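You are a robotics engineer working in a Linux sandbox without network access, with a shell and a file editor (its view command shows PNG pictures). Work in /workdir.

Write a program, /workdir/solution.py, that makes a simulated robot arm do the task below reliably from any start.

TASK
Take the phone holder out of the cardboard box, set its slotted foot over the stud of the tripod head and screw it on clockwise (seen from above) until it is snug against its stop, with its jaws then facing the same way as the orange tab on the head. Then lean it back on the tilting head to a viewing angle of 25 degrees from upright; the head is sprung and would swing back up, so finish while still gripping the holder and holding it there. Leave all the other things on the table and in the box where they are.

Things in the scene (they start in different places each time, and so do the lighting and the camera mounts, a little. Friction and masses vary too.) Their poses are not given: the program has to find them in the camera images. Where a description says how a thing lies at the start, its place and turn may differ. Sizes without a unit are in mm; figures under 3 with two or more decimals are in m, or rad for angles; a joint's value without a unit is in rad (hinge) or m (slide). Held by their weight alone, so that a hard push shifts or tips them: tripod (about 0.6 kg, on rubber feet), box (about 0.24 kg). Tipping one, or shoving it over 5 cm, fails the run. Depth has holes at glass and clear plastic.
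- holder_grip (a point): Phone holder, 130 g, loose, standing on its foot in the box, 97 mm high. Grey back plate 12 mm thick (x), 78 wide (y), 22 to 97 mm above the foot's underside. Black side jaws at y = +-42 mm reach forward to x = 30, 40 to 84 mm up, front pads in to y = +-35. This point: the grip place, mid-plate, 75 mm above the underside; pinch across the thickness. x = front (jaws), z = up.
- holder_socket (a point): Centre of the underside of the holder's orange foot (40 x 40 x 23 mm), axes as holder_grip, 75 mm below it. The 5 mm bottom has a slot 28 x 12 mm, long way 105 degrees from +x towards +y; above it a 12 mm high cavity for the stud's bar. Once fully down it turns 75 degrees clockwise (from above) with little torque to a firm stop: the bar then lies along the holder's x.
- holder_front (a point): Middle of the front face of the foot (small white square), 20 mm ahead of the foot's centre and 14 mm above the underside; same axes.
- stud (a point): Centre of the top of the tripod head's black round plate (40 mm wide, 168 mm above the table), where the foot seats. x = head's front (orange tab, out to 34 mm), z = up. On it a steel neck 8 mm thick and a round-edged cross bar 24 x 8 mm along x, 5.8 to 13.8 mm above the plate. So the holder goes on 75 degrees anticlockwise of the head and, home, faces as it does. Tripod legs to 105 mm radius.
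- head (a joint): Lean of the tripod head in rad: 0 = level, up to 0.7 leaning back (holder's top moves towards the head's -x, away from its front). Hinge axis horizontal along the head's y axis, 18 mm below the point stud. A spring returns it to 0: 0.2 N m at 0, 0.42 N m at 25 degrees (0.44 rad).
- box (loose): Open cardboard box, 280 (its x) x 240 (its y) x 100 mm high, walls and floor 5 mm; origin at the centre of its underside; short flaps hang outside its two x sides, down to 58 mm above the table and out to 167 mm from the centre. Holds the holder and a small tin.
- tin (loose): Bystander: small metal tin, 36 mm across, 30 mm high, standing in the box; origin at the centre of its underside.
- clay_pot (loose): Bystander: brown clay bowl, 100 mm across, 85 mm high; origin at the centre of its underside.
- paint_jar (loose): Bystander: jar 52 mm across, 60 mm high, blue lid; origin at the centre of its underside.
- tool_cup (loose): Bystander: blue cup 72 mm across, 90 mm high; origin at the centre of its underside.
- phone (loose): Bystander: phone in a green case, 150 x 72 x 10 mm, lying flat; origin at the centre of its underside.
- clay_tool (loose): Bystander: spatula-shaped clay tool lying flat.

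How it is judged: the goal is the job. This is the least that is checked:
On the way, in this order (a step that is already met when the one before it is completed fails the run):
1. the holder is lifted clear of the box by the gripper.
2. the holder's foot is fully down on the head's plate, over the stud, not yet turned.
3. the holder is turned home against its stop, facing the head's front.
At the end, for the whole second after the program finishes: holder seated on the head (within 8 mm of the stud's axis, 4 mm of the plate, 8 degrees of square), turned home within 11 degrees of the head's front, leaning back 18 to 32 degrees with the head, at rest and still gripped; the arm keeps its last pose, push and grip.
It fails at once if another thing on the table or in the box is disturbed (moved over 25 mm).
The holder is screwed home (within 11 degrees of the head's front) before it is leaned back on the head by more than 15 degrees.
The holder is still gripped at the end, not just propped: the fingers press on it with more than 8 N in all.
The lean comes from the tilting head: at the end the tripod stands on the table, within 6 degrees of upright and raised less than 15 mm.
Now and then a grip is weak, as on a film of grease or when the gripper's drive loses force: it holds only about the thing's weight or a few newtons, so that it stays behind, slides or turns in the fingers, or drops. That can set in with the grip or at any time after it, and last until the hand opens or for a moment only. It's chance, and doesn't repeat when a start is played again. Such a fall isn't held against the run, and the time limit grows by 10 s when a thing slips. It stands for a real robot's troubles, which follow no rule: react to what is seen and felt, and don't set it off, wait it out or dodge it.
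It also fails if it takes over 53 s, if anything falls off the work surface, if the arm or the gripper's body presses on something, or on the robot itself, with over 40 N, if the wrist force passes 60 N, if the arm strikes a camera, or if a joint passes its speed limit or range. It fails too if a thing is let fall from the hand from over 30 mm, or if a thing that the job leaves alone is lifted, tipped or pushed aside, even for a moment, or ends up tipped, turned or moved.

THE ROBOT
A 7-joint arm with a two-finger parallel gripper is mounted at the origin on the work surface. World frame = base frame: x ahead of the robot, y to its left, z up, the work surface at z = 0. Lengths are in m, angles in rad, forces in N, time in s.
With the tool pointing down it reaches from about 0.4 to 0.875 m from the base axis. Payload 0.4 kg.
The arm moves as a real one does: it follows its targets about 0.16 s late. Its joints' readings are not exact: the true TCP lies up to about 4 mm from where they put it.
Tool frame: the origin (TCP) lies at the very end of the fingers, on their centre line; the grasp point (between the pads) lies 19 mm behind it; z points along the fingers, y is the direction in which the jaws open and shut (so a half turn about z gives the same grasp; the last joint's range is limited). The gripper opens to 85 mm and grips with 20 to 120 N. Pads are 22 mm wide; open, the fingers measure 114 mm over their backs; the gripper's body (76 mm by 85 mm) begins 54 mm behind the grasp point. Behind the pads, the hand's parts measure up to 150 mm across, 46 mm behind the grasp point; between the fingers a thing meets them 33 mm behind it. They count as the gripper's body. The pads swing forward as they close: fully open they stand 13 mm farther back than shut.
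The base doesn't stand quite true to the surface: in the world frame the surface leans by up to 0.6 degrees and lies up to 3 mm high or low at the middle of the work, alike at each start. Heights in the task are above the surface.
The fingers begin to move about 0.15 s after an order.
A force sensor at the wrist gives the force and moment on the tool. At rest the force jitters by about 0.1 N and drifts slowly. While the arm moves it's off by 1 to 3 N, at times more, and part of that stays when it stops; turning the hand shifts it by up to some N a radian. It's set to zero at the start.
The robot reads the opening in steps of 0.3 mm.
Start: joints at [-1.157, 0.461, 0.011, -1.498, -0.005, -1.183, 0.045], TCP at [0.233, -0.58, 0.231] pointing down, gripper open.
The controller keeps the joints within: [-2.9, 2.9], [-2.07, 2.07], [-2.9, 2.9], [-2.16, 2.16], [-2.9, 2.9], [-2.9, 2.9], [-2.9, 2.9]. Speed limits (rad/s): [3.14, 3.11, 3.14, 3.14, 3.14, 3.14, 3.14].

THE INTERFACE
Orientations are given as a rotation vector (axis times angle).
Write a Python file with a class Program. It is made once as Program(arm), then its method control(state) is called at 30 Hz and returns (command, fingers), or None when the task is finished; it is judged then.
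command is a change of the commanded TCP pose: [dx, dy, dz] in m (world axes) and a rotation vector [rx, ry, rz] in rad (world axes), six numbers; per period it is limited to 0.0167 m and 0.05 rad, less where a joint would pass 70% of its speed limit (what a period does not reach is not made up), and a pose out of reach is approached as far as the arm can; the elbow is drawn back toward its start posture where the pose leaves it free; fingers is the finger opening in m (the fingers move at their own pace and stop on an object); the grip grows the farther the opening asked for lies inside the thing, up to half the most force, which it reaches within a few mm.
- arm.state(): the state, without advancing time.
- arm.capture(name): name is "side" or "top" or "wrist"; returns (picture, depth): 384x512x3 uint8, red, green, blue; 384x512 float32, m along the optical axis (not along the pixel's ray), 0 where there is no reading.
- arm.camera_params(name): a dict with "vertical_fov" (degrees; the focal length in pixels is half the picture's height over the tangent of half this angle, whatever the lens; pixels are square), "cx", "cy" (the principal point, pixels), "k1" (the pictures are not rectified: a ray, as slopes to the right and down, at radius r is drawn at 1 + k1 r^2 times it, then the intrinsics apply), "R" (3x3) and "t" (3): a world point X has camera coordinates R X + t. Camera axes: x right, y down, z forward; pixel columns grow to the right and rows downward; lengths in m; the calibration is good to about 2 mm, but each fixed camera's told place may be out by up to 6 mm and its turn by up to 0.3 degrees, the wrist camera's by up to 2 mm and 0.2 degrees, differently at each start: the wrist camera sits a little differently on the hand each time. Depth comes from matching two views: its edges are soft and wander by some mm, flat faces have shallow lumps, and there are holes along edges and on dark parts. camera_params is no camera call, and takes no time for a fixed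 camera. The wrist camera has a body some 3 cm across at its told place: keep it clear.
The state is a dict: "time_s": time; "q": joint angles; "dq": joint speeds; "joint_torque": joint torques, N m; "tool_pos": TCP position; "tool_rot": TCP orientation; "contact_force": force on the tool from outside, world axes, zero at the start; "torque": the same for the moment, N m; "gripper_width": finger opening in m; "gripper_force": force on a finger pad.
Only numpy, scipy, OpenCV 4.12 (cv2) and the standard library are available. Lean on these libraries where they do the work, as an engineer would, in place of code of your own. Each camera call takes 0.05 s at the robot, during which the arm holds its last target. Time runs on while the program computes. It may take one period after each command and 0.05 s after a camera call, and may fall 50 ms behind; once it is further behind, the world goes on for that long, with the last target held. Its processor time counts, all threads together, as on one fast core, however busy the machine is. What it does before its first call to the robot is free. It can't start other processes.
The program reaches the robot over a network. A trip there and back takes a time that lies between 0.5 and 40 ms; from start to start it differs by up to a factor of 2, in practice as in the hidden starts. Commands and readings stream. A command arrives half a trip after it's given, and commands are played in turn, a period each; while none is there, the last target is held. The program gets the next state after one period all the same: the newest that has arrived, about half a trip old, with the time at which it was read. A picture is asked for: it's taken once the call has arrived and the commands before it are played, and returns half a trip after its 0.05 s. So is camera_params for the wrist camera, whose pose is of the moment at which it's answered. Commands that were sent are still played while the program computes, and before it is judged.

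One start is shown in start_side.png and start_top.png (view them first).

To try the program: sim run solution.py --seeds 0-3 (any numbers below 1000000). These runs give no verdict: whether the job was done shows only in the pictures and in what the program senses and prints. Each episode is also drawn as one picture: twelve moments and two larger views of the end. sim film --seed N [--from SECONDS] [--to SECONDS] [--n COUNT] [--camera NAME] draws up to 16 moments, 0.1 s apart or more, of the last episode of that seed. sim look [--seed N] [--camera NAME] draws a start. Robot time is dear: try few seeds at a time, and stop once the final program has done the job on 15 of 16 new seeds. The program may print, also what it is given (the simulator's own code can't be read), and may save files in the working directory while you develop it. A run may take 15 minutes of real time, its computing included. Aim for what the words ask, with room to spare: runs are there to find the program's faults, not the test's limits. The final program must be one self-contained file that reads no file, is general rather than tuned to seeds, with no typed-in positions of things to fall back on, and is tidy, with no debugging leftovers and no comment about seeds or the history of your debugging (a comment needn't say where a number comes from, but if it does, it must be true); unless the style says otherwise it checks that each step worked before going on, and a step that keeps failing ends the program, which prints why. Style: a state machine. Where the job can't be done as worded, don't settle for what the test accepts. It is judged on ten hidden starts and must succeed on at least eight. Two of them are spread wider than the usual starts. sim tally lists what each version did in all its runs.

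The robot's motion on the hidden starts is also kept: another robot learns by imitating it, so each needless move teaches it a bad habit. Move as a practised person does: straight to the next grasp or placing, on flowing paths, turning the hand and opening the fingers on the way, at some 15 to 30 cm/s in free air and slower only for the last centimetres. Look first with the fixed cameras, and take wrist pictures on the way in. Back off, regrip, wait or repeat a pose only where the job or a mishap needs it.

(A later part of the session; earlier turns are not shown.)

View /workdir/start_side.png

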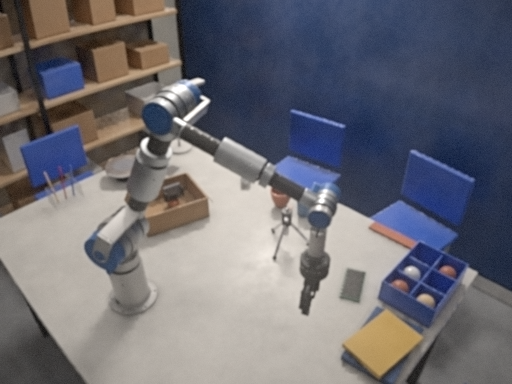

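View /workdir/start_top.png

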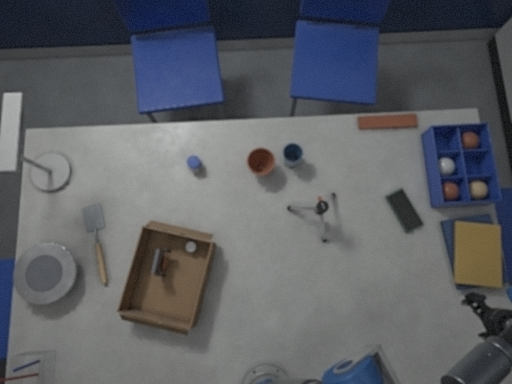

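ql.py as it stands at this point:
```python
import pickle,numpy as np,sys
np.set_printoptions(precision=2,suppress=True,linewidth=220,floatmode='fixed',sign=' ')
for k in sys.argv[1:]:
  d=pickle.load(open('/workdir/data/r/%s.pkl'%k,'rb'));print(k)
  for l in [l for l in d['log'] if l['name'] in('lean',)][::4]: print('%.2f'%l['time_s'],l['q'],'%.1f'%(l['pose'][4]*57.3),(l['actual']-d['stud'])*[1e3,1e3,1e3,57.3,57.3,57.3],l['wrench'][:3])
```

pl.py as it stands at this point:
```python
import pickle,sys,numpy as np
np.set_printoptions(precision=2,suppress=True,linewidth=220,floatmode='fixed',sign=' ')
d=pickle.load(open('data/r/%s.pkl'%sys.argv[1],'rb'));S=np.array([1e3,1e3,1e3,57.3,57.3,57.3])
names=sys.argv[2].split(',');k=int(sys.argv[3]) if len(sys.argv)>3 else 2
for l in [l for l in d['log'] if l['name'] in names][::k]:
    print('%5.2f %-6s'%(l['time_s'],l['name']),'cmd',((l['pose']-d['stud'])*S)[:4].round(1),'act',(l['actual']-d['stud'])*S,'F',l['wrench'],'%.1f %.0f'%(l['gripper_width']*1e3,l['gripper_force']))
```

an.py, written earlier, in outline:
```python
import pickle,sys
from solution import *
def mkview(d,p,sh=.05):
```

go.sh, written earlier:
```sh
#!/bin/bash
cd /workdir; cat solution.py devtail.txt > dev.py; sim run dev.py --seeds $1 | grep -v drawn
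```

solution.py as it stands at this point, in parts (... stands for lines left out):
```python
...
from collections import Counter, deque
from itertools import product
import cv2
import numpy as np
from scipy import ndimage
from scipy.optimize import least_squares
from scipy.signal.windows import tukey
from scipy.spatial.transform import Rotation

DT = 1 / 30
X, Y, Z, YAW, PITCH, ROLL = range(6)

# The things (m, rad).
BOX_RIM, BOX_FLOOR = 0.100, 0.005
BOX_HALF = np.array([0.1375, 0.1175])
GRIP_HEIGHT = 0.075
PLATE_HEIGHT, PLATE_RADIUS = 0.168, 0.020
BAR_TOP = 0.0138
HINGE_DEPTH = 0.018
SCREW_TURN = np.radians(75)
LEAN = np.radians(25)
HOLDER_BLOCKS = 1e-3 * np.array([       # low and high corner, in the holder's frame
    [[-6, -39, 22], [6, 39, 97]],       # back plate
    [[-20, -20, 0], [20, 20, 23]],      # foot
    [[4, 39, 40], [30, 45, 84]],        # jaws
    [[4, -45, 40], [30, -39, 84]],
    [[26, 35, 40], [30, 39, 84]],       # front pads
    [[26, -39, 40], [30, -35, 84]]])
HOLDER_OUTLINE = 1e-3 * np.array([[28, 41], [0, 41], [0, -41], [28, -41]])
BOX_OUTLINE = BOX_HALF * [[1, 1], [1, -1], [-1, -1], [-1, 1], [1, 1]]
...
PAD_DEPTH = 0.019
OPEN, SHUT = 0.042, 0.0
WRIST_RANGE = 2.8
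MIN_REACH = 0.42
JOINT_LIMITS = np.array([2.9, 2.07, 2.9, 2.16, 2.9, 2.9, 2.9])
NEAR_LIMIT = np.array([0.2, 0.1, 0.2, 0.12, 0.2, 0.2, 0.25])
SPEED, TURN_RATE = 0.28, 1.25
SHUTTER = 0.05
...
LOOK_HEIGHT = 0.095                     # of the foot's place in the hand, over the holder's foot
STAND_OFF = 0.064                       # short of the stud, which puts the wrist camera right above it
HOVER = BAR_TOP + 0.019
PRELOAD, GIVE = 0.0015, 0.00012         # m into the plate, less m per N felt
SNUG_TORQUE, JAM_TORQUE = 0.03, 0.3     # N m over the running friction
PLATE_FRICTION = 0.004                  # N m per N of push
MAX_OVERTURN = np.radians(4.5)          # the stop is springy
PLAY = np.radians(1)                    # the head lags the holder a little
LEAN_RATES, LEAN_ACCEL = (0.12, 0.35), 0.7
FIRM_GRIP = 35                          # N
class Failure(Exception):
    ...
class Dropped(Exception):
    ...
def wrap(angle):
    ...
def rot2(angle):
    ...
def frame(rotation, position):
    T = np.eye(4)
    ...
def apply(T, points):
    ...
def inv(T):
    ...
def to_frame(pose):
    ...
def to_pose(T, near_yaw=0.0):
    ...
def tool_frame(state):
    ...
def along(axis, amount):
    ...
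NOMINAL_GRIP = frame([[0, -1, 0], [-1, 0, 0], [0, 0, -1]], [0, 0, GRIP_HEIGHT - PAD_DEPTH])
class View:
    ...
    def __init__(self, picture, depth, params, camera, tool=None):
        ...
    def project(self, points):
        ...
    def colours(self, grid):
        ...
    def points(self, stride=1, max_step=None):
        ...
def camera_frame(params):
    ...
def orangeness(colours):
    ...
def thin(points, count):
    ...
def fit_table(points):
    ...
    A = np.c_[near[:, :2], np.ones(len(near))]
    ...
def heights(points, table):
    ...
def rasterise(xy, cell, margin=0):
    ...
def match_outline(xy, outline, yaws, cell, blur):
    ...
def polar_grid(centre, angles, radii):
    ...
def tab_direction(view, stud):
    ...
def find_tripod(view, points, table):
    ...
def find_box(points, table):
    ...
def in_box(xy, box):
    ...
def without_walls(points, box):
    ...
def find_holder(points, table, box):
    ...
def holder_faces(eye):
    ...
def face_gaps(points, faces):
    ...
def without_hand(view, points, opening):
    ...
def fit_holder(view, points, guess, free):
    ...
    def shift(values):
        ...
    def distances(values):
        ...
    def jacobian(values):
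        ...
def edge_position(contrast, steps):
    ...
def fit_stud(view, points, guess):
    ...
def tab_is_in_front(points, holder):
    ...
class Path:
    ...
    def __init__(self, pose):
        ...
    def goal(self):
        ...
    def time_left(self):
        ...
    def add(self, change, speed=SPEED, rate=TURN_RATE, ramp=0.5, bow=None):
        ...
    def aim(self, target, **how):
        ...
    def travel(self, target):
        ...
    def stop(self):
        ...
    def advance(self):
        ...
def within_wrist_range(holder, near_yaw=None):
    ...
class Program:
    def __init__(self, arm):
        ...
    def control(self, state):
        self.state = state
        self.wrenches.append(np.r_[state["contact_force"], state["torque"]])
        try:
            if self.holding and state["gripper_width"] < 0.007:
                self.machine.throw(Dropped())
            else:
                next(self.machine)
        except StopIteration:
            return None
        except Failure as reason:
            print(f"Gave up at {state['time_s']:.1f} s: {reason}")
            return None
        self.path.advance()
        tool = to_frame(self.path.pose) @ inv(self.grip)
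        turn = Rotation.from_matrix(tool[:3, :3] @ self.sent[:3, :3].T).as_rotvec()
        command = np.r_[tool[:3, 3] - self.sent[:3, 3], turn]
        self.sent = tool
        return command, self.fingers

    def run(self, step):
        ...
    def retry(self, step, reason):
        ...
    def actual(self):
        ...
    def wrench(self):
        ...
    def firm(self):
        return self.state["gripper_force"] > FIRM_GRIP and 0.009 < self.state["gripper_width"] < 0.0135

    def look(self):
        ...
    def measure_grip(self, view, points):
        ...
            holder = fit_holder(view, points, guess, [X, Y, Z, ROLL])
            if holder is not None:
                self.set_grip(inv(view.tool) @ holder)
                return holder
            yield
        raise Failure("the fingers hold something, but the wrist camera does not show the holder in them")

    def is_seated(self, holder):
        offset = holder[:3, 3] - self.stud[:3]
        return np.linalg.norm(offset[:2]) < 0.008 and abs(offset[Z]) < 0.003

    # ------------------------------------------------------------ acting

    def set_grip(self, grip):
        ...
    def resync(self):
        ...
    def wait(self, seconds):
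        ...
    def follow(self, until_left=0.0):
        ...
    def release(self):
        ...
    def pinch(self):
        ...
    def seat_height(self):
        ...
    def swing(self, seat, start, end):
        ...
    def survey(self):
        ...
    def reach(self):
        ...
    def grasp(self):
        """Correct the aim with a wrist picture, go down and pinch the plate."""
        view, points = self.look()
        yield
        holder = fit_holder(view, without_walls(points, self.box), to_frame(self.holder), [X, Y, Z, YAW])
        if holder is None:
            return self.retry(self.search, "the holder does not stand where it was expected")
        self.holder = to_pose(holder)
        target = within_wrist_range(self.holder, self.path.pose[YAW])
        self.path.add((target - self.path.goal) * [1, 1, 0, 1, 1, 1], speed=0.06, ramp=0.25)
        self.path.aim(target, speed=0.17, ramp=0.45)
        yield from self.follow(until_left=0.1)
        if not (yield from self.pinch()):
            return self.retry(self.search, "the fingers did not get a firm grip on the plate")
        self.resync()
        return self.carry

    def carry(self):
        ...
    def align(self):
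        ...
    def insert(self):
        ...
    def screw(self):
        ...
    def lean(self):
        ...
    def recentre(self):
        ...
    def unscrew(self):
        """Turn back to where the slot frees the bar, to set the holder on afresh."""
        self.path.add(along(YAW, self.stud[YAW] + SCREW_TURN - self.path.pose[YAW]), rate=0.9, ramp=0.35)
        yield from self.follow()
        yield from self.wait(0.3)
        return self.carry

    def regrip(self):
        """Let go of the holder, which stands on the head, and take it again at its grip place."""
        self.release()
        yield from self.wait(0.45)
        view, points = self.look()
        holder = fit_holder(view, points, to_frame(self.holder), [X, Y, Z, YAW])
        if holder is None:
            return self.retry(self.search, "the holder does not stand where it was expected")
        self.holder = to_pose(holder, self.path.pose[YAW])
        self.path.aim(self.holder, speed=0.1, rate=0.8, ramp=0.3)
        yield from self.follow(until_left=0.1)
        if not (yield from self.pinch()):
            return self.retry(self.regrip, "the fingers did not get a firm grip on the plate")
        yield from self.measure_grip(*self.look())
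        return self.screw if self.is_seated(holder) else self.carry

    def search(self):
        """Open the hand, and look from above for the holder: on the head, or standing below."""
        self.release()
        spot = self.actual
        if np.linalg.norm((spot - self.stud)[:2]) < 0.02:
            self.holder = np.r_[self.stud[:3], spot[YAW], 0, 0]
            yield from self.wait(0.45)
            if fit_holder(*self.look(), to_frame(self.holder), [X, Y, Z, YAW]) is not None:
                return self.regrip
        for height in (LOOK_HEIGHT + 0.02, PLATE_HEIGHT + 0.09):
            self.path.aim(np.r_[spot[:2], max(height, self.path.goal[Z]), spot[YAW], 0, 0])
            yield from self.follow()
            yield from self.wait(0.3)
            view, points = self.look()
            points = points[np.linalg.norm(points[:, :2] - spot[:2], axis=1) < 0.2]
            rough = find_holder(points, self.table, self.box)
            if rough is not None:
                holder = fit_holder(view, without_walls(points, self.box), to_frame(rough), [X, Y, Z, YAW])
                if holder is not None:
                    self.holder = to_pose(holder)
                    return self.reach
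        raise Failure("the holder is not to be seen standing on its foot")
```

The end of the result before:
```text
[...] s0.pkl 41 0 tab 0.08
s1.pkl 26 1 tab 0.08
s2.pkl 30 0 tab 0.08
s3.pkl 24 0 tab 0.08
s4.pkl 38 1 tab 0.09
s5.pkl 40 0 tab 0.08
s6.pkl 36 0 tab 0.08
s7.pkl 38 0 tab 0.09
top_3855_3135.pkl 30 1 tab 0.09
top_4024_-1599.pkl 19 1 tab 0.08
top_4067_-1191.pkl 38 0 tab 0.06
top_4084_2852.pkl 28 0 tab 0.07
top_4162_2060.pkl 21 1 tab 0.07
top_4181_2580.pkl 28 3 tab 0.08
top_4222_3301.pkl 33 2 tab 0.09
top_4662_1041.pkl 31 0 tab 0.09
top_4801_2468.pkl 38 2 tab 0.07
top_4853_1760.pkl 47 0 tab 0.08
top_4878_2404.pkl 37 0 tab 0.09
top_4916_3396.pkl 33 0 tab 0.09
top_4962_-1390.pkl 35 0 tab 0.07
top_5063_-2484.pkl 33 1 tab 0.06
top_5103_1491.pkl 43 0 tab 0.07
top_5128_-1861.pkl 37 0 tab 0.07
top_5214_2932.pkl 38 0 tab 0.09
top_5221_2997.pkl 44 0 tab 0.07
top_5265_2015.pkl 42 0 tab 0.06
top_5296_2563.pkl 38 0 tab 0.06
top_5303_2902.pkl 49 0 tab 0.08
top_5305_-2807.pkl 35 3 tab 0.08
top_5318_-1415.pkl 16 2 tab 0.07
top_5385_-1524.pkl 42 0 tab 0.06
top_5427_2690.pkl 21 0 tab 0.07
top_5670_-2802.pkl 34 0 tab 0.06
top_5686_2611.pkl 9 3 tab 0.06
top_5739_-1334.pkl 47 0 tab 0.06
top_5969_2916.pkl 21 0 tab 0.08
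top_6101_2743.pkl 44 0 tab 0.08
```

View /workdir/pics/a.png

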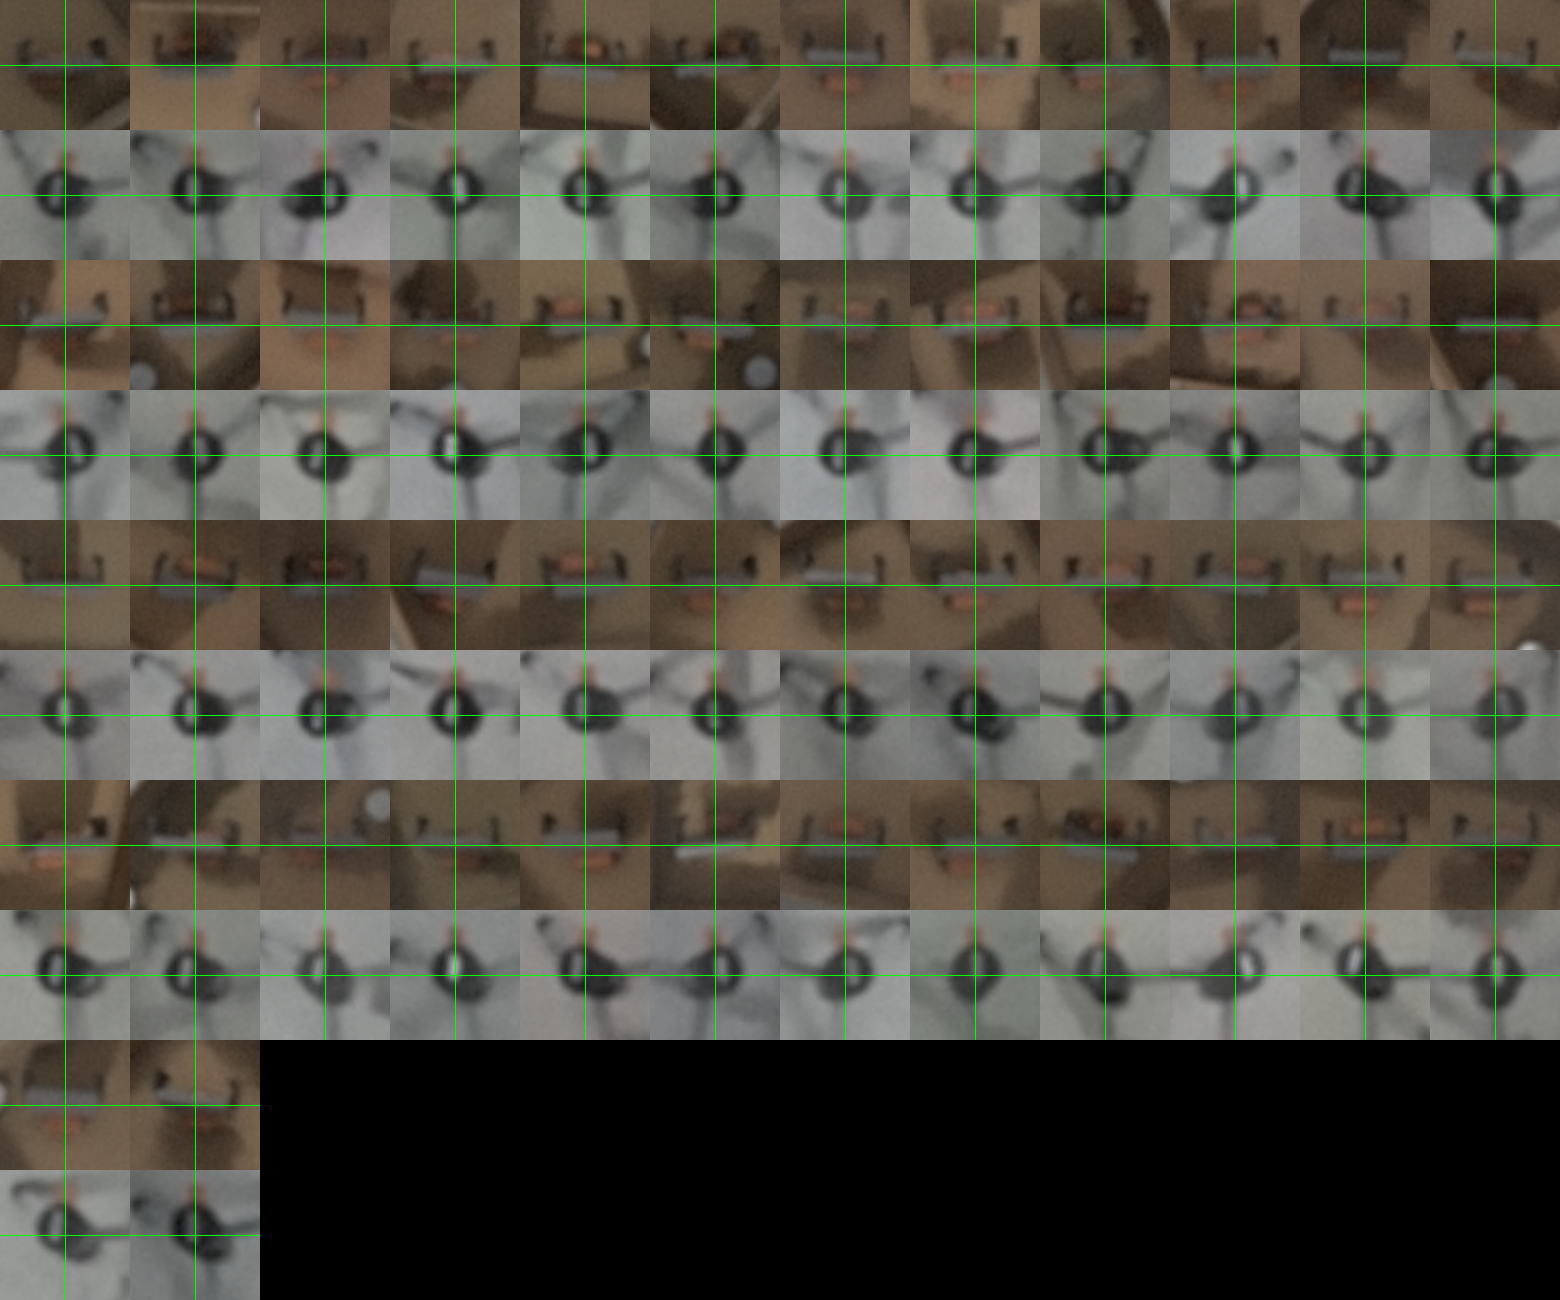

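```bash
cd /workdir; python3 - <<'E'
s=open('solution.py').read()
def rep(a,b):
    global s
    assert s.count(a)==1,(s.count(a),a); s=s.replace(a,b)
rep('''    def is_seated(self''','''    def locate(self, view, points, radius):
        """Update the pose of the standing holder, looking within this radius if it is not as expected."""
        points = without_walls(points, self.box)
        holder = fit_holder(view, points, to_frame(self.holder), [X, Y, Z, YAW])
        if holder is None:
            nearby = points[np.linalg.norm(points[:, :2] - self.holder[:2], axis=1) < radius]
            rough = find_holder(nearby, self.table, self.box)
            holder = None if rough is None else fit_holder(view, points, to_frame(rough), [X, Y, Z, YAW])
        if holder is not None:
            self.holder = to_pose(holder, self.path.pose[YAW])
        return holder is not None

    def is_seated(self''')
rep('''        holder = fit_holder(view, without_walls(points, self.box), to_frame(self.holder), [X, Y, Z, YAW])
        if holder is None:
            return self.retry(self.search, "the holder does not stand where it was expected")
        self.holder = to_pose(holder)
        target = within_wrist_range(self.holder, self.path.pose[YAW])
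''','''        if not self.locate(view, points, radius=0.09):
            return self.retry(self.search, "the holder does not stand where it was expected")
        target = within_wrist_range(self.holder, self.path.pose[YAW])
        error = target - self.path.goal
        if np.linalg.norm(error[:2]) > 0.025 or abs(error[YAW]) > 0.4 or abs(target[YAW] - self.holder[YAW]) > 0.5:
            return self.retry(self.reach, "the hand is too far off the holder to go down")
''')
rep("self.path.add((target - self.path.goal) * [1, 1, 0, 1, 1, 1], speed=0.06, ramp=0.25)","self.path.add(error * [1, 1, 0, 1, 1, 1], speed=0.08, ramp=0.25)")
rep('''            return self.retry(self.search, "the fingers did not get a firm grip on the plate")
        self.resync()''','''            on_plate = abs(self.state["gripper_width"] - PLATE_THICKNESS) < 0.003
            return self.retry(self.regrip if on_plate else self.search, "the fingers did not get a firm grip")
        self.resync()''')
rep("GRIP_HEIGHT = 0.075\n","GRIP_HEIGHT, BACK_THICKNESS = 0.075, 0.012\n")
s=s.replace("PLATE_THICKNESS","BACK_THICKNESS")
rep('''0.009 < self.state["gripper_width"] < 0.0135''','''abs(self.state["gripper_width"] - BACK_THICKNESS) < 0.002''')
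rep('''state["gripper_width"] < 0.007''','''state["gripper_width"] < BACK_THICKNESS / 2''')
i=s.index("    def regrip(")
s=s[:i]+'''    def regrip(self):
        """Let go of the holder where it stands, and take it again at its grip place."""
        self.release()
        yield from self.wait(0.45)
        holder = fit_holder(*self.look(), to_frame(self.holder), [X, Y, Z, YAW])
        if holder is None:
            return self.retry(self.search, "the holder does not stand where it was expected")
        self.holder = to_pose(holder, self.path.pose[YAW])
        self.path.aim(self.holder, speed=0.1, rate=0.8, ramp=0.3)
        yield from self.follow(until_left=0.1)
        if not (yield from self.pinch()):
            return self.retry(self.regrip, "the fingers did not get a firm grip")
        self.holder = to_pose((yield from self.measure_grip(*self.look())), self.path.pose[YAW])
        return self.screw if self.is_seated(to_frame(self.holder)) else self.carry

    def search(self):
        """Open the hand and look for the holder: on the head, or from above, standing below."""
        self.release()
        spot = self.actual
        if np.linalg.norm((spot - self.stud)[:2]) < 0.02:
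            yield from self.wait(0.45)
            self.holder = np.r_[self.stud[:3], spot[YAW], 0, 0]
            if fit_holder(*self.look(), to_frame(self.holder), [X, Y, Z, YAW]) is not None:
                return self.regrip
        self.holder = np.r_[spot[:2], self.table @ [*spot[:2], 1], spot[YAW], 0, 0]
        for height in (LOOK_HEIGHT + 0.01, PLATE_HEIGHT + 0.09):
            self.path.aim(np.r_[spot[:2], max(height, self.path.goal[Z]), spot[YAW], 0, 0])
            yield from self.follow()
            yield from self.wait(0.3)
            if self.locate(*self.look(), radius=0.2):
                if np.linalg.norm((self.holder - self.stud)[:2]) < 0.1:
                    raise Failure("the holder has fallen too near the tripod for the hand to reach it")
                return self.reach
        raise Failure("the holder is not to be seen standing on its foot")
'''
open('solution.py','w').write(s)
E
cat > fault.txt <<'E'

_Logged=Program
class Program(_Logged):
    t0=None;done=False
    def control(s,st):
        r=super().control(st)
        if r is None: return r
        c,f=r;z=s.actual[2]
        def window(cond,T):
            if s.t0 is None and cond: s.t0=st['time_s']
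            return s.t0 is not None and st['time_s']<s.t0+T
        if FAULT=='stay' and window(s.name=='carry',.55): f=.02
        if FAULT=='lift' and window(s.name=='carry' and z>.02,.2): f=.02
        if FAULT=='transit' and window(s.name=='carry' and np.linalg.norm((s.actual-s.holder)[:2])>DIST,.3): f=.02
        if FAULT=='onstud' and window(s.name=='insert' and z-s.stud[2]<.022,.3): f=.02
        return c,f
    @property
    def firm(s):
        if FAULT in('weak1','weak2') and not s.done and s.name==('screw' if FAULT=='weak1' else 'lean'):
            s.n=getattr(s,'n',0)+1;s.done=s.n>=(1 if FAULT=='weak1' else 2);return False
        return _Base.firm.fget(s)
_fs=fit_stud;_n=[0]
def fit_stud(*a):
    r=_fs(*a);_n[0]+=1
    if FAULT=='miss' and _n[0]==1: r[1]+=OFF
    return r
_ww=within_wrist_range;_m=[0]
def within_wrist_range(h,near=None):
    r=_ww(h,near)
    if FAULT=='slid' and near is not None and _m[0]==0:
        _m[0]=1;p=to_frame(along(Z,.075));r=to_pose(to_frame(r)@p@to_frame([0,0,.016,0,0,.3])@inv(p),r[YAW])
    return r
E
cat > gof.sh <<'E'
#!/bin/bash
cd /workdir; (cat solution.py devtail.txt; echo "FAULT='$2';DIST=OFF=${3:-0}"; cat fault.txt) > devf_$2.py; echo "== $2 $3"; sim run devf_$2.py --seeds $1 | grep -v printed
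E
chmod +x gof.sh; for s in 213 223 201; do ./go.sh $s | grep -v printed; done; python3 ql.py 406_-119
```

```text
seed 213: ran (17.76 s, 0.11 s of it while the program computed)
  peaks (forces smoothed over 0.04 s; joint_speed as a share of its limit): {'wrist_N': 25.35, 'joint_speed': 0.65}
    Done at 16.3 s: leaning 25.5 degrees
    406_-119 survey@0.0 reach@0.0 grasp@3.7 carry@5.1 align@7.8 insert@8.5 screw@10.3 lean@13.2
    end yaw -5.0 Fz 3..25 minGF 62 qmax [1.21 0.51 1.55 2.16 0.97 1.18 2.65]
    stud [ 0.4139 -0.1265  0.1673 -0.0714  0.      0.    ] grip [-2.   0.6  0.1  0.   0.   0.6]
1 run
seed 223: ran (16.49 s, 0.07 s of it while the program computed)
  peaks (forces smoothed over 0.04 s; joint_speed as a share of its limit): {'wrist_N': 34.53, 'joint_speed': 0.62}
    Done at 15.0 s: leaning 25.3 degrees
    402_-160 survey@0.0 reach@0.0 grasp@3.6 carry@5.0 align@7.3 insert@8.1 screw@9.3 lean@12.2
    end yaw -4.8 Fz 3..35 minGF 12 qmax [1.16 0.46 1.48 2.16 0.59 1.18 2.4 ]
    stud [ 0.4073 -0.1692  0.1653 -0.1279  0.      0.    ] grip [-2.  -0.  -6.8  0.   0.  -0.1]
1 run
seed 201: ran (16.63 s, 0.12 s of it while the program computed)
  peaks (forces smoothed over 0.04 s; joint_speed as a share of its limit): {'wrist_N': 26.9, 'joint_speed': 0.52}
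    Done at 15.2 s: leaning 25.9 degrees
    484_+240 survey@0.0 reach@0.0 grasp@2.6 carry@4.0 align@7.8 insert@8.5 screw@10.3 lean@13.2
    end yaw -5.3 Fz 5..26 minGF 59 qmax [1.16 0.47 0.26 2.09 0.43 1.18 2.8 ]
    stud [0.4924 0.2401 0.1682 0.0666 0.     0.    ] grip [-1.  -0.3 -1.8  0.   0.   1. ]
1 run
406_-119
13.18 [ 0.01  0.15 -0.26 -1.95  0.03 -1.04  1.45] -0.0 [-0.07 -0.49 -0.76 -4.00 -0.06 -0.12] [-0.49  1.11 10.03]
13.37 [ 0.01  0.15 -0.26 -1.95  0.03 -1.04  1.46] -0.7 [-0.06 -0.49 -0.75 -4.46 -0.07 -0.12] [-0.34  0.96  9.93]
13.50 [ 0.01  0.15 -0.26 -1.96  0.03 -1.04  1.46] -2.0 [ 0.35 -0.66 -0.96 -4.50 -0.21 -0.13] [-3.62  2.06 17.93]
13.63 [ 0.01  0.14 -0.26 -1.97  0.03 -1.02  1.46] -4.0 [ 0.60 -0.70 -0.90 -4.52 -1.19 -0.07] [-5.46  2.54 25.41]
13.77 [ 0.01  0.11 -0.26 -1.99  0.03 -0.99  1.46] -6.7 [ 0.15 -0.72 -0.77 -4.59 -2.95  0.07] [-5.62  2.45 24.25]
13.90 [ 0.01  0.08 -0.27 -2.03  0.03 -0.94  1.45] -9.3 [-0.58 -0.93 -0.66 -4.63 -5.35  0.25] [-5.65  4.92 24.06]
14.03 [ 0.02  0.05 -0.27 -2.06  0.03 -0.89  1.45] -11.7 [-1.38 -0.87 -0.58 -4.66 -7.98  0.46] [-6.19  5.13 24.09]
14.17 [ 0.03  0.02 -0.29 -2.10  0.04 -0.84  1.45] -13.3 [ -2.17  -0.80  -0.52  -4.70 -10.49   0.67] [-6.89  5.32 23.11]
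14.30 [ 0.05  0.00 -0.31 -2.12  0.04 -0.80  1.44] -14.3 [ -2.74  -0.74  -0.47  -4.74 -12.37   0.82] [-6.56  5.13 22.08]
14.43 [ 0.08 -0.01 -0.34 -2.13  0.04 -0.78  1.44] -15.2 [ -3.07  -0.71  -0.49  -4.76 -13.59   0.91] [-7.05  5.32 22.95]
14.57 [ 0.13 -0.01 -0.38 -2.14  0.04 -0.76  1.44] -16.1 [ -3.35  -0.68  -0.55  -4.75 -14.55   0.97] [-8.09  5.71 24.17]
14.70 [ 0.19 -0.02 -0.45 -2.15  0.04 -0.74  1.45] -17.0 [ -3.62  -0.63  -0.60  -4.72 -15.48   1.02] [-8.54  5.88 24.78]
14.83 [ 0.28 -0.02 -0.53 -2.15  0.04 -0.72  1.45] -18.0 [ -3.83  -0.52  -0.50  -4.74 -16.45   1.09] [-8.39  5.84 22.81]
14.97 [ 0.39 -0.01 -0.63 -2.15  0.04 -0.70  1.46] -18.9 [ -3.94  -0.31  -0.01  -4.78 -17.52   1.21] [-6.42  4.78 17.79]
15.10 [ 0.53 -0.01 -0.75 -2.16  0.04 -0.67  1.48] -19.8 [ -4.30   0.06   0.26  -4.90 -18.61   1.44] [-2.28  2.45  8.44]
15.23 [ 0.72 -0.01 -0.91 -2.16  0.04 -0.65  1.50] -20.7 [ -4.63   0.21   0.09  -5.02 -19.57   1.60] [-1.51  1.72  7.85]
15.37 [ 0.97  0.01 -1.14 -2.16  0.06 -0.63  1.52] -21.6 [ -5.10   0.52  -0.88  -4.98 -20.37   1.80] [-4.98  2.45 18.91]
15.50 [ 1.16  0.07 -1.33 -2.16  0.17 -0.61  1.45] -22.5 [ -5.84   0.64  -1.80  -4.91 -21.08   1.98] [-7.24  1.23 23.44]
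15.63 [ 1.21  0.14 -1.41 -2.16  0.31 -0.60  1.33] -23.4 [ -5.93   0.59  -1.18  -4.83 -21.99   1.84] [-4.68  0.51 16.91]
15.77 [ 1.20  0.21 -1.45 -2.16  0.45 -0.60  1.19] -24.4 [ -6.02   0.75  -1.00  -4.67 -22.93   1.73] [-4.72 -1.55 11.65]
15.90 [ 1.17  0.28 -1.48 -2.16  0.61 -0.62  1.03] -25.3 [ -6.56   0.61  -1.20  -4.72 -23.84   1.83] [-4.84 -2.02 11.21]
16.03 [ 1.13  0.36 -1.51 -2.16  0.78 -0.66  0.86] -25.9 [ -7.23   0.43  -1.54  -4.85 -24.71   1.97] [-5.01 -1.70 12.53]
16.17 [ 1.08  0.45 -1.54 -2.16  0.93 -0.71  0.73] -25.9 [ -7.92  -0.40  -2.09  -5.14 -25.29   1.90] [-5.41  2.56 16.47]
16.30 [ 1.07  0.48 -1.55 -2.16  0.97 -0.74  0.68] -25.9 [ -8.32  -0.32  -2.51  -4.97 -25.47   1.78] [-9.45  5.75 21.27]
```

```bash
cd /workdir; python3 pl.py 402_-160 align,insert,screw 3 | head -34
```

```bash
cd /workdir; ./gof.sh 202 stay; ./gof.sh 203 miss 0.008; ./gof.sh 204 weak1; ./gof.sh 205 weak2; ./gof.sh 206 slid;  ./gof.sh 207 onstud; ./gof.sh 208 transit 0.2; ./gof.sh 209 lift
```

```text
 7.35 align  cmd [-63.00  35.10  33.90  73.20] act [-62.18  42.14  34.81  71.61  -0.08  -0.08] F [-0.08 -1.02 -1.73 -0.07  0.02  0.00] 11.2 60
 7.50 align  cmd [-63.60  33.30  32.40  73.20] act [-65.03  36.49  33.26  73.08  -0.09   0.32] F [-0.34 -0.41 -1.86 -0.02  0.01 -0.00] 11.2 60
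 7.60 align  cmd [-58.30  30.50  32.40  73.30] act [-64.40  35.41  33.36  73.32  -0.08   0.32] F [-0.31 -0.28 -1.89  0.01  0.01 -0.00] 11.2 60
 7.70 align  cmd [-48.30  25.30  32.50  73.60] act [-61.88  33.56  33.57  73.43  -0.08   0.31] F [-0.45 -0.09 -1.89  0.03  0.04 -0.01] 11.2 60
 7.80 align  cmd [-36.40  19.00  32.60  74.00] act [-55.04  29.60  33.83  73.58  -0.09   0.22] F [-0.32  0.18 -1.72  0.02  0.04 -0.01] 11.2 60
 7.90 align  cmd [-24.30  12.70  32.60  74.30] act [-44.90  23.72  33.77  73.77  -0.04   0.16] F [-0.66  0.20 -1.77  0.02  0.01 -0.01] 11.2 60
 8.00 align  cmd [-12.60   6.60  32.70  74.60] act [-34.12  16.09  33.46  73.86   0.03   0.14] F [-0.37 -0.31 -1.98  0.01 -0.01 -0.00] 11.2 60
 8.10 insert cmd [-4.10  2.10 32.70 74.90] act [-22.78   8.85  33.29  74.07   0.09   0.08] F [ 0.12 -0.18  0.02 -0.02  0.00  0.01] 11.2 60
 8.20 insert cmd [-0.40  0.20 31.90 75.00] act [-11.51   3.82  33.09  74.45   0.10  -0.02] F [ 0.02  0.19  0.11 -0.00 -0.02  0.00] 11.2 60
 8.30 insert cmd [-0.00  0.00 29.50 75.00] act [-4.10  0.64 32.56 74.72  0.09 -0.06] F [ 0.24 -0.07  0.04 -0.00 -0.02 -0.00] 11.8 19
 8.40 insert cmd [-0.00  0.00 26.20 75.00] act [-1.71 -0.26 31.33 74.87  0.06  0.04] F [ 0.38 -0.17 -0.31 -0.02 -0.02  0.00] 11.2 64
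 8.50 insert cmd [-0.00  0.00 22.80 75.00] act [ 0.89 -0.91 30.42 74.96  0.00 -0.20] F [-0.49  0.27  0.15  0.02  0.05  0.00] 11.2 64
 8.60 insert cmd [-0.00  0.00 19.50 75.00] act [ 2.49 -1.12 28.43 75.01 -0.04 -0.38] F [ 0.15  0.11  0.50  0.01  0.00 -0.01] 11.2 64
 8.70 insert cmd [-0.00  0.00 16.10 75.00] act [ 1.67 -0.67 24.39 75.01 -0.05 -0.28] F [-0.07 -0.00 -0.04  0.01  0.01 -0.00] 11.2 64
 8.80 insert cmd [-0.00  0.00 12.70 75.00] act [ 1.00 -0.44 20.33 75.00 -0.04 -0.19] F [-0.09 -0.03  0.19  0.01  0.02  0.01] 11.2 64
 8.90 insert cmd [-0.00  0.00  9.30 75.00] act [ 0.67 -0.36 16.58 75.00 -0.03 -0.14] F [-0.18  0.15  0.15  0.00  0.01  0.00] 11.2 64
 9.00 insert cmd [-0.00  0.00  6.00 75.00] act [ 0.25 -0.34 12.95 75.00 -0.02 -0.09] F [-0.86 -0.08  0.08  0.03  0.11  0.01] 11.2 64
 9.10 insert cmd [-0.00  0.00  2.80 75.00] act [ 0.27 -0.45  9.51 75.00 -0.00 -0.10] F [-0.48  0.03 -0.02  0.00  0.07  0.00] 11.2 64
 9.20 insert cmd [-0.00  0.00  0.90 75.00] act [ 0.33 -0.54  6.21 75.02  0.02 -0.10] F [-0.20  0.03 -0.06  0.00  0.01  0.00] 11.2 64
 9.30 screw  cmd [ 1.00 -0.40 -1.70 75.00] act [ 1.59 -1.13 -0.49 75.01  0.01 -0.64] F [-2.20  1.07 12.95  0.31  0.40  0.01] 11.2 67
 9.45 screw  cmd [ 1.00 -0.40 -0.30 74.00] act [ 1.79 -1.22 -0.58 74.99 -0.03 -0.60] F [-5.60  2.75 28.11  0.68  1.18  0.02] 11.2 68
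 9.55 screw  cmd [ 1.00 -0.40  0.00 71.00] act [ 1.76 -1.21 -0.54 74.59  0.01 -0.54] F [-4.82  2.39 26.97  0.63  0.97  0.06] 11.2 68
 9.65 screw  cmd [ 1.00 -0.40  0.00 66.40] act [ 1.98 -1.29 -0.48 72.90  0.03 -0.55] F [-2.98  1.19 22.15  0.34  0.56  0.06] 11.2 67
 9.75 screw  cmd [ 1.00 -0.40  0.00 61.30] act [ 2.08 -1.32 -0.43 69.56  0.01 -0.58] F [-1.11  0.30 17.56  0.11  0.12  0.06] 11.2 67
 9.85 screw  cmd [ 1.00 -0.40  0.00 56.30] act [ 2.07 -1.20 -0.39 65.18 -0.03 -0.59] F [-0.22  0.06 14.21 -0.02 -0.02  0.05] 11.2 66
 9.95 screw  cmd [ 1.00 -0.40 -0.20 51.30] act [ 1.75 -0.99 -0.33 60.38 -0.04 -0.59] F [ 0.14  0.04 10.37  0.02 -0.12  0.03] 11.2 65
10.05 screw  cmd [ 1.00 -0.40 -0.70 46.20] act [ 1.19 -0.89 -0.25 55.43 -0.05 -0.60] F [ 0.36  0.33  5.71  0.12 -0.07  0.02] 11.2 65
10.15 screw  cmd [ 1.00 -0.40 -0.90 41.20] act [ 0.86 -0.99 -0.32 50.45 -0.02 -0.60] F [-0.17  0.75  8.60  0.22 -0.05  0.03] 11.2 65
10.25 screw  cmd [ 1.00 -0.40 -0.80 36.20] act [ 0.90 -1.08 -0.34 45.41 -0.03 -0.61] F [-0.64  0.63 10.23  0.24  0.04  0.02] 11.2 65
10.35 screw  cmd [ 1.00 -0.40 -0.80 31.10] act [ 1.05 -1.19 -0.34 40.38 -0.05 -0.63] F [-1.22  0.90 10.91  0.26  0.07  0.03] 11.2 65
10.45 screw  cmd [ 1.00 -0.40 -0.80 26.10] act [ 1.18 -1.26 -0.34 35.35 -0.07 -0.65] F [-1.12  0.71 10.20  0.28  0.09  0.03] 11.2 65
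10.55 screw  cmd [ 1.00 -0.40 -0.80 21.10] act [ 1.18 -1.27 -0.33 30.31 -0.07 -0.64] F [-0.87  0.79  9.66  0.26  0.07  0.02] 11.2 65
10.65 screw  cmd [ 1.00 -0.40 -0.80 16.00] act [ 1.09 -1.32 -0.34 25.28 -0.06 -0.64] F [-0.91  0.39 10.34  0.24  0.09  0.02] 11.2 65
10.75 screw  cmd [ 1.00 -0.40 -0.70 11.10] act [ 1.01 -1.39 -0.33 20.24 -0.06 -0.63] F [-1.09  0.07 10.77  0.24  0.12  0.04] 11.2 66
```

```text
== stay 
seed 202: ran (19.87 s, 0.12 s of it while the program computed)
  peaks (forces smoothed over 0.04 s; joint_speed as a share of its limit): {'wrist_N': 22.39, 'joint_speed': 0.53}
    4.4 s: the holder slipped out of the fingers
    Done at 18.4 s: leaning 26.0 degrees
    466_+104 survey@0.0 reach@0.0 grasp@2.1 carry@3.5 search@4.4 reach@4.9 grasp@5.6 carry@7.0 align@10.4 insert@11.1 screw@12.9 lean@15.8
    end yaw -4.9 Fz 1..23 minGF 0 qmax [1.48 0.46 1.09 2.16 0.12 1.18 2.15]
    stud [0.4702 0.1083 0.1676 0.149  0.     0.    ] grip [-0.7  0.5 -1.8  0.   0.   0.5]
seed 202 drawn, picture: /workdir/pics/film_101_202.png
1 run
== miss 0.008
seed 203: ran (18.73 s, 0.11 s of it while the program computed)
  peaks (forces smoothed over 0.04 s; joint_speed as a share of its limit): {'wrist_N': 25.7, 'joint_speed': 0.26}
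    9.1 s: the foot did not go down over the stud
    Done at 17.3 s: leaning 26.0 degrees
    521_+293 survey@0.0 reach@0.0 grasp@2.4 carry@3.8 align@7.3 insert@8.1 carry@9.1 align@10.1 insert@10.8 screw@12.6 lean@15.3
    end yaw -2.8 Fz 3..25 minGF 62 qmax [1.16 0.69 0.32 1.89 0.4  1.23 2.82]
    stud [ 0.5314  0.2936  0.1664 -0.1915  0.      0.    ] grip [-1.6  0.7 -1.1  0.   0.  -0.6]
seed 203 drawn, picture: /workdir/pics/film_102_203.png
1 run
== weak1 
seed 204: ran (18.8 s, 0.12 s of it while the program computed)
  peaks (forces smoothed over 0.04 s; joint_speed as a share of its limit): {'wrist_N': 16.28, 'joint_speed': 0.5}
    12.7 s: the grip is too weak or has slipped too far for leaning
    Done at 17.3 s: leaning 25.9 degrees
    530_+288 survey@0.0 reach@0.0 grasp@2.6 carry@4.0 align@7.6 insert@8.3 screw@10.0 regrip@12.7 screw@13.8 lean@15.3
    end yaw -4.5 Fz -1..17 minGF 38 qmax [1.16 0.59 0.34 1.89 0.42 1.21 2.85]
    stud [ 0.5343  0.297   0.1679 -0.1748  0.      0.    ] grip [-0.9  1.4 -0.8  0.   0.   0.7]
seed 204 drawn, picture: /workdir/pics/film_103_204.png
1 run
== weak2 
seed 205: ran (25.58 s, 0.12 s of it while the program computed)
  peaks (forces smoothed over 0.04 s; joint_speed as a share of its limit): {'wrist_N': 29.47, 'joint_speed': 0.54}
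    16.4 s: the lean is not held firmly
    Done at 24.1 s: leaning 25.9 degrees
    408_+283 survey@0.0 reach@0.0 grasp@3.7 carry@5.0 align@8.4 insert@9.1 screw@10.9 lean@13.6 regrip@18.9 screw@20.0 lean@21.3
    end yaw -2.6 Fz 1..28 minGF 13 qmax [1.74 0.53 0.88 2.02 0.32 1.18 2.89]
    stud [ 0.4119  0.286   0.1684 -0.2101  0.      0.    ] grip [-0.6  1.1 -0.8  0.   0.   0.7]
seed 205 drawn, picture: /workdir/pics/film_104_205.png
1 run
== slid 
seed 206: ran (40.21 s, 0.17 s of it while the program computed)
  peaks (forces smoothed over 0.04 s; joint_speed as a share of its limit): {'wrist_N': 20.22, 'joint_speed': 0.5}
    6.6 s: the holder has slid in the fingers
    12.9 s: the holder is not home on the head
    21.5 s: the holder is not home on the head
    30.0 s: the holder is not home on the head
    Gave up at 38.7 s: the holder is not home on the head
    510_+149 survey@0.0 reach@0.0 grasp@2.2 carry@3.5 align@6.5 carry@6.6 align@7.5 insert@8.2 screw@10.0 unscrew@12.9 carry@15.1 align@16.2 insert@16.9 screw@18.7 unscrew@21.5 carry@23.8 align@24.9 insert@25.5 screw@27.3 unscrew@30.0 carry@32.3 align@33.4 insert@34.0 screw@35.8
    end yaw -4.4 Fz 3..22 minGF 61 qmax [1.16 0.46 0.38 1.93 0.42 1.47 2.03]
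    stud [ 0.5164  0.1502  0.166  -0.1149  0.      0.    ] grip [ -1.  -28.3 -13.3   0.    0.  -17.1]
seed 206 drawn, picture: /workdir/pics/film_105_206.png
1 run
== onstud 
seed 207: ran (16.12 s, 0.11 s of it while the program computed)
  peaks (forces smoothed over 0.04 s; joint_speed as a share of its limit): {'wrist_N': 35.14, 'joint_speed': 0.34}
    Done at 14.7 s: leaning 25.9 degrees
    385_+314 survey@0.0 reach@0.0 grasp@2.5 carry@3.9 align@7.7 insert@8.4 screw@9.7 lean@12.6
    end yaw -4.6 Fz 9..33 minGF 0 qmax [1.42 0.67 0.46 2.12 0.48 1.22 2.89]
    stud [0.4001 0.3191 0.1685 0.0584 0.     0.    ] grip [-0.5 -1.9 -5.2  0.   0.  -1.2]
seed 207 drawn, picture: /workdir/pics/film_106_207.png
1 run
== transit 0.2
seed 208: ran (10.49 s, 0.11 s of it while the program computed)
  peaks (forces smoothed over 0.04 s; joint_speed as a share of its limit): {'wrist_N': 3.95, 'joint_speed': 0.56}
    7.2 s: the holder slipped out of the fingers
    Gave up at 9.0 s: the holder is not to be seen standing on its foot
    609_+275 survey@0.0 reach@0.0 grasp@3.4 carry@4.8 search@7.2
    stud [0.609  0.2759 0.1633 0.0443 0.     0.    ] grip [0. 0. 0. 0. 0. 0.]
seed 208 drawn, picture: /workdir/pics/film_107_208.png
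1 run
== lift 
seed 209: ran (20.27 s, 0.16 s of it while the program computed)
  peaks (forces smoothed over 0.04 s; joint_speed as a share of its limit): {'wrist_N': 26.87, 'joint_speed': 0.28}
    6.3 s: the holder slipped out of the fingers
    Done at 18.8 s: leaning 26.0 degrees
    575_-134 survey@0.0 reach@0.0 grasp@4.0 carry@5.4 search@6.3 reach@6.8 grasp@7.7 carry@9.1 align@11.6 insert@12.3 screw@13.9 lean@16.8
    end yaw -5.1 Fz 3..26 minGF 0 qmax [1.16 0.46 0.37 2.14 0.11 1.22 1.9 ]
    stud [ 0.5795 -0.131   0.1677 -0.3289  0.      0.    ] grip [-1.1  0.4 -1.1  0.   0.  -0.3]
seed 209 drawn, picture: /workdir/pics/film_108_209.png
1 run
```

View /workdir/pics/film_107_208.png

```bash
cd /workdir; cat > t4.py <<'E'
from an import *
import glob
for f in sorted(glob.glob('data/r/*')):
    d=pickle.load(open(f,'rb'));c=d['mount'][:3,3];w=[p for p in d['pics'] if p['cam']=='wrist' and p['step'] in('screw','lean')];n=[]
    for p in w:
        v=mkview(d,p);P=without_hand(v,v.points(2,.012),.011);H=fit_holder(v,P,v.tool@p['grip'],[X,Y,Z,ROLL]);L=apply(inv(H),P);tab=L[(abs(L-[0.03,0,-0.003])<[0.007,0.02,0.007]).all(1)]
        n.append((len(tab),round(float(np.median(tab[:,1])*1e3),1) if len(tab) else None))
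    print(f,(apply(inv(d['grip']),c)-apply(inv(NOMINAL_GRIP),c))*1e3,n)
E
python3 t4.py
```

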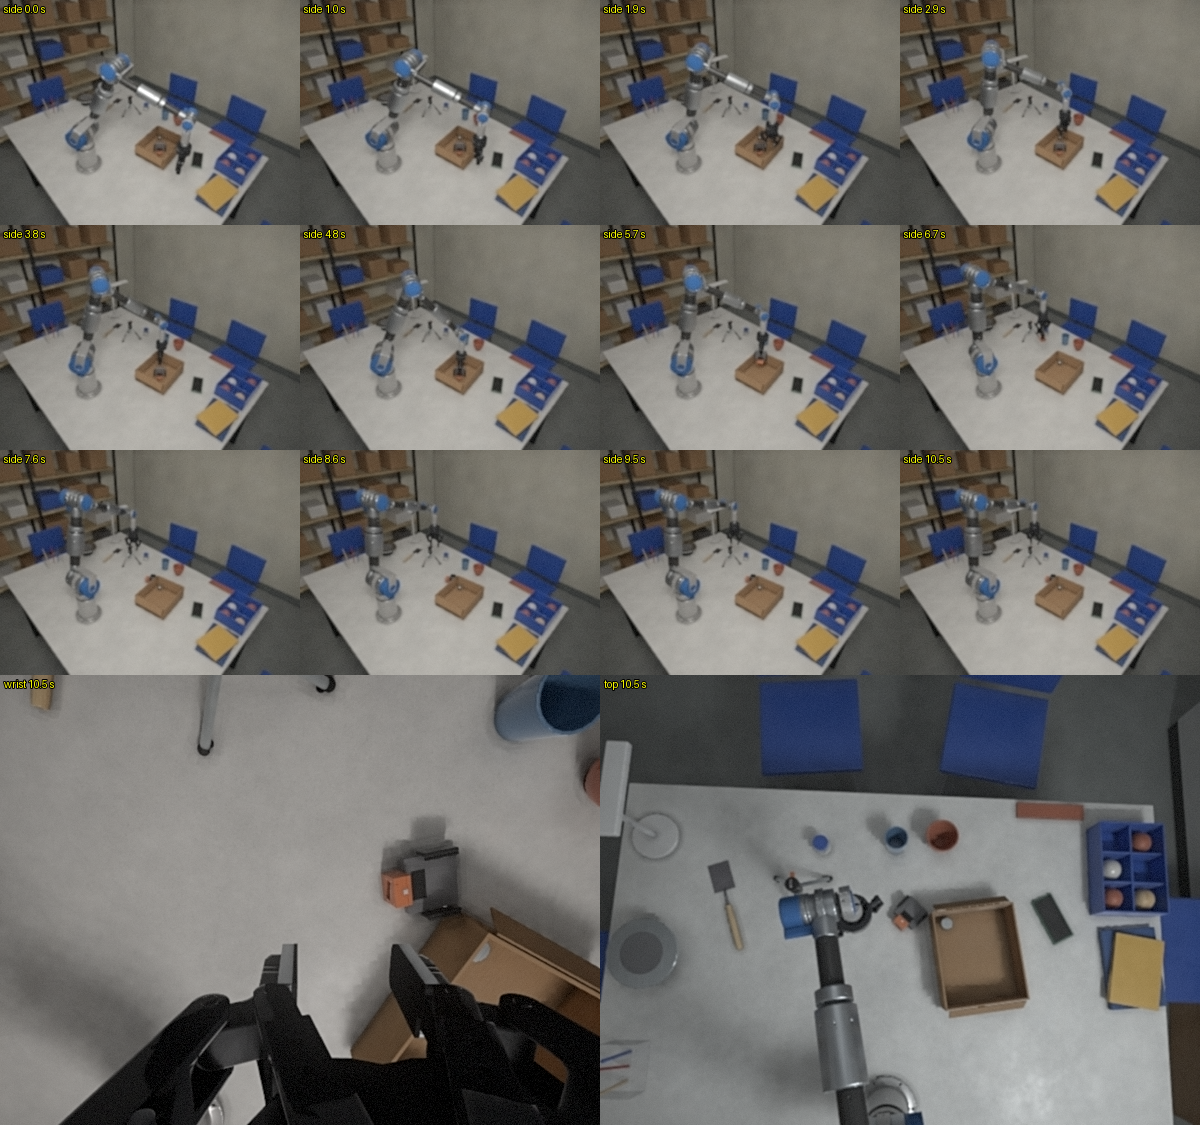

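```text
data/r/385_+314.pkl [ 0.5  -2.5   3.64] [(17, 1.3), (18, 0.3)]
data/r/402_-160.pkl [ 1.99 -0.47  6.68] [(16, 1.9), (17, 1.8)]
data/r/403_+222.pkl [ 1.27 -0.73  1.1 ] [(31, 1.7), (23, 1.5)]
data/r/406_-119.pkl [2.   1.38 0.59] [(23, 2.4), (23, 1.7)]
data/r/408_+283.pkl [0.61 1.21 1.64] [(25, 0.3), (18, 0.6), (27, 0.3), (26, 1.6)]
data/r/418_+258.pkl [ 1.61 -1.48 -0.73] [(24, 0.9), (19, 1.5)]
data/r/422_-313.pkl [ 3.08 -1.03  0.29] [(18, 1.9), (20, 1.9)]
data/r/430_-151.pkl [ 1.54 -0.19 -2.32] [(25, 1.7), (21, 3.6)]
data/r/438_+191.pkl [ 2.01 -2.28 -0.43] [(24, 1.2), (19, 1.3)]
data/r/451_-249.pkl [1.78 1.21 1.02] [(22, 2.3), (18, 3.0)]
data/r/452_+169.pkl [ 0.47 -0.76 -4.24] [(31, 1.7), (24, 1.6)]
data/r/463_+203.pkl [ 1.59 -1.33  0.55] [(24, -0.1), (15, -0.4)]
data/r/463_-326.pkl [ 1.46 -2.34 -0.87] [(21, 1.1), (19, 2.5)]
data/r/466_+104.pkl [0.67 1.19 2.36] [(29, 0.9), (30, -0.2)]
data/r/484_+240.pkl [1.   3.92 3.06] [(25, 1.7), (20, 1.6)]
data/r/510_+149.pkl [  1.01 -31.8   -8.73] [(0, None), (0, None), (0, None), (0, None)]
data/r/521_+293.pkl [ 1.64 -2.87  0.29] [(23, 0.6), (18, -0.2)]
data/r/530_+288.pkl [0.88 1.13 1.67] [(26, -0.1), (37, 0.2), (32, 1.1)]
data/r/555_-254.pkl [ 1.55 -2.4  -0.22] [(17, 1.5), (17, 0.8)]
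data/r/560_+353.pkl [2.84 0.7  1.32] [(25, -0.3), (21, -0.9)]
data/r/575_-134.pkl [ 1.08 -1.34  0.78] [(23, 1.6), (20, 1.9)]
data/r/609_+275.pkl [0. 0. 0.] []
data/r/619_+087.pkl [1.45 2.3  1.12] [(23, 0.1), (23, 1.1)]
```

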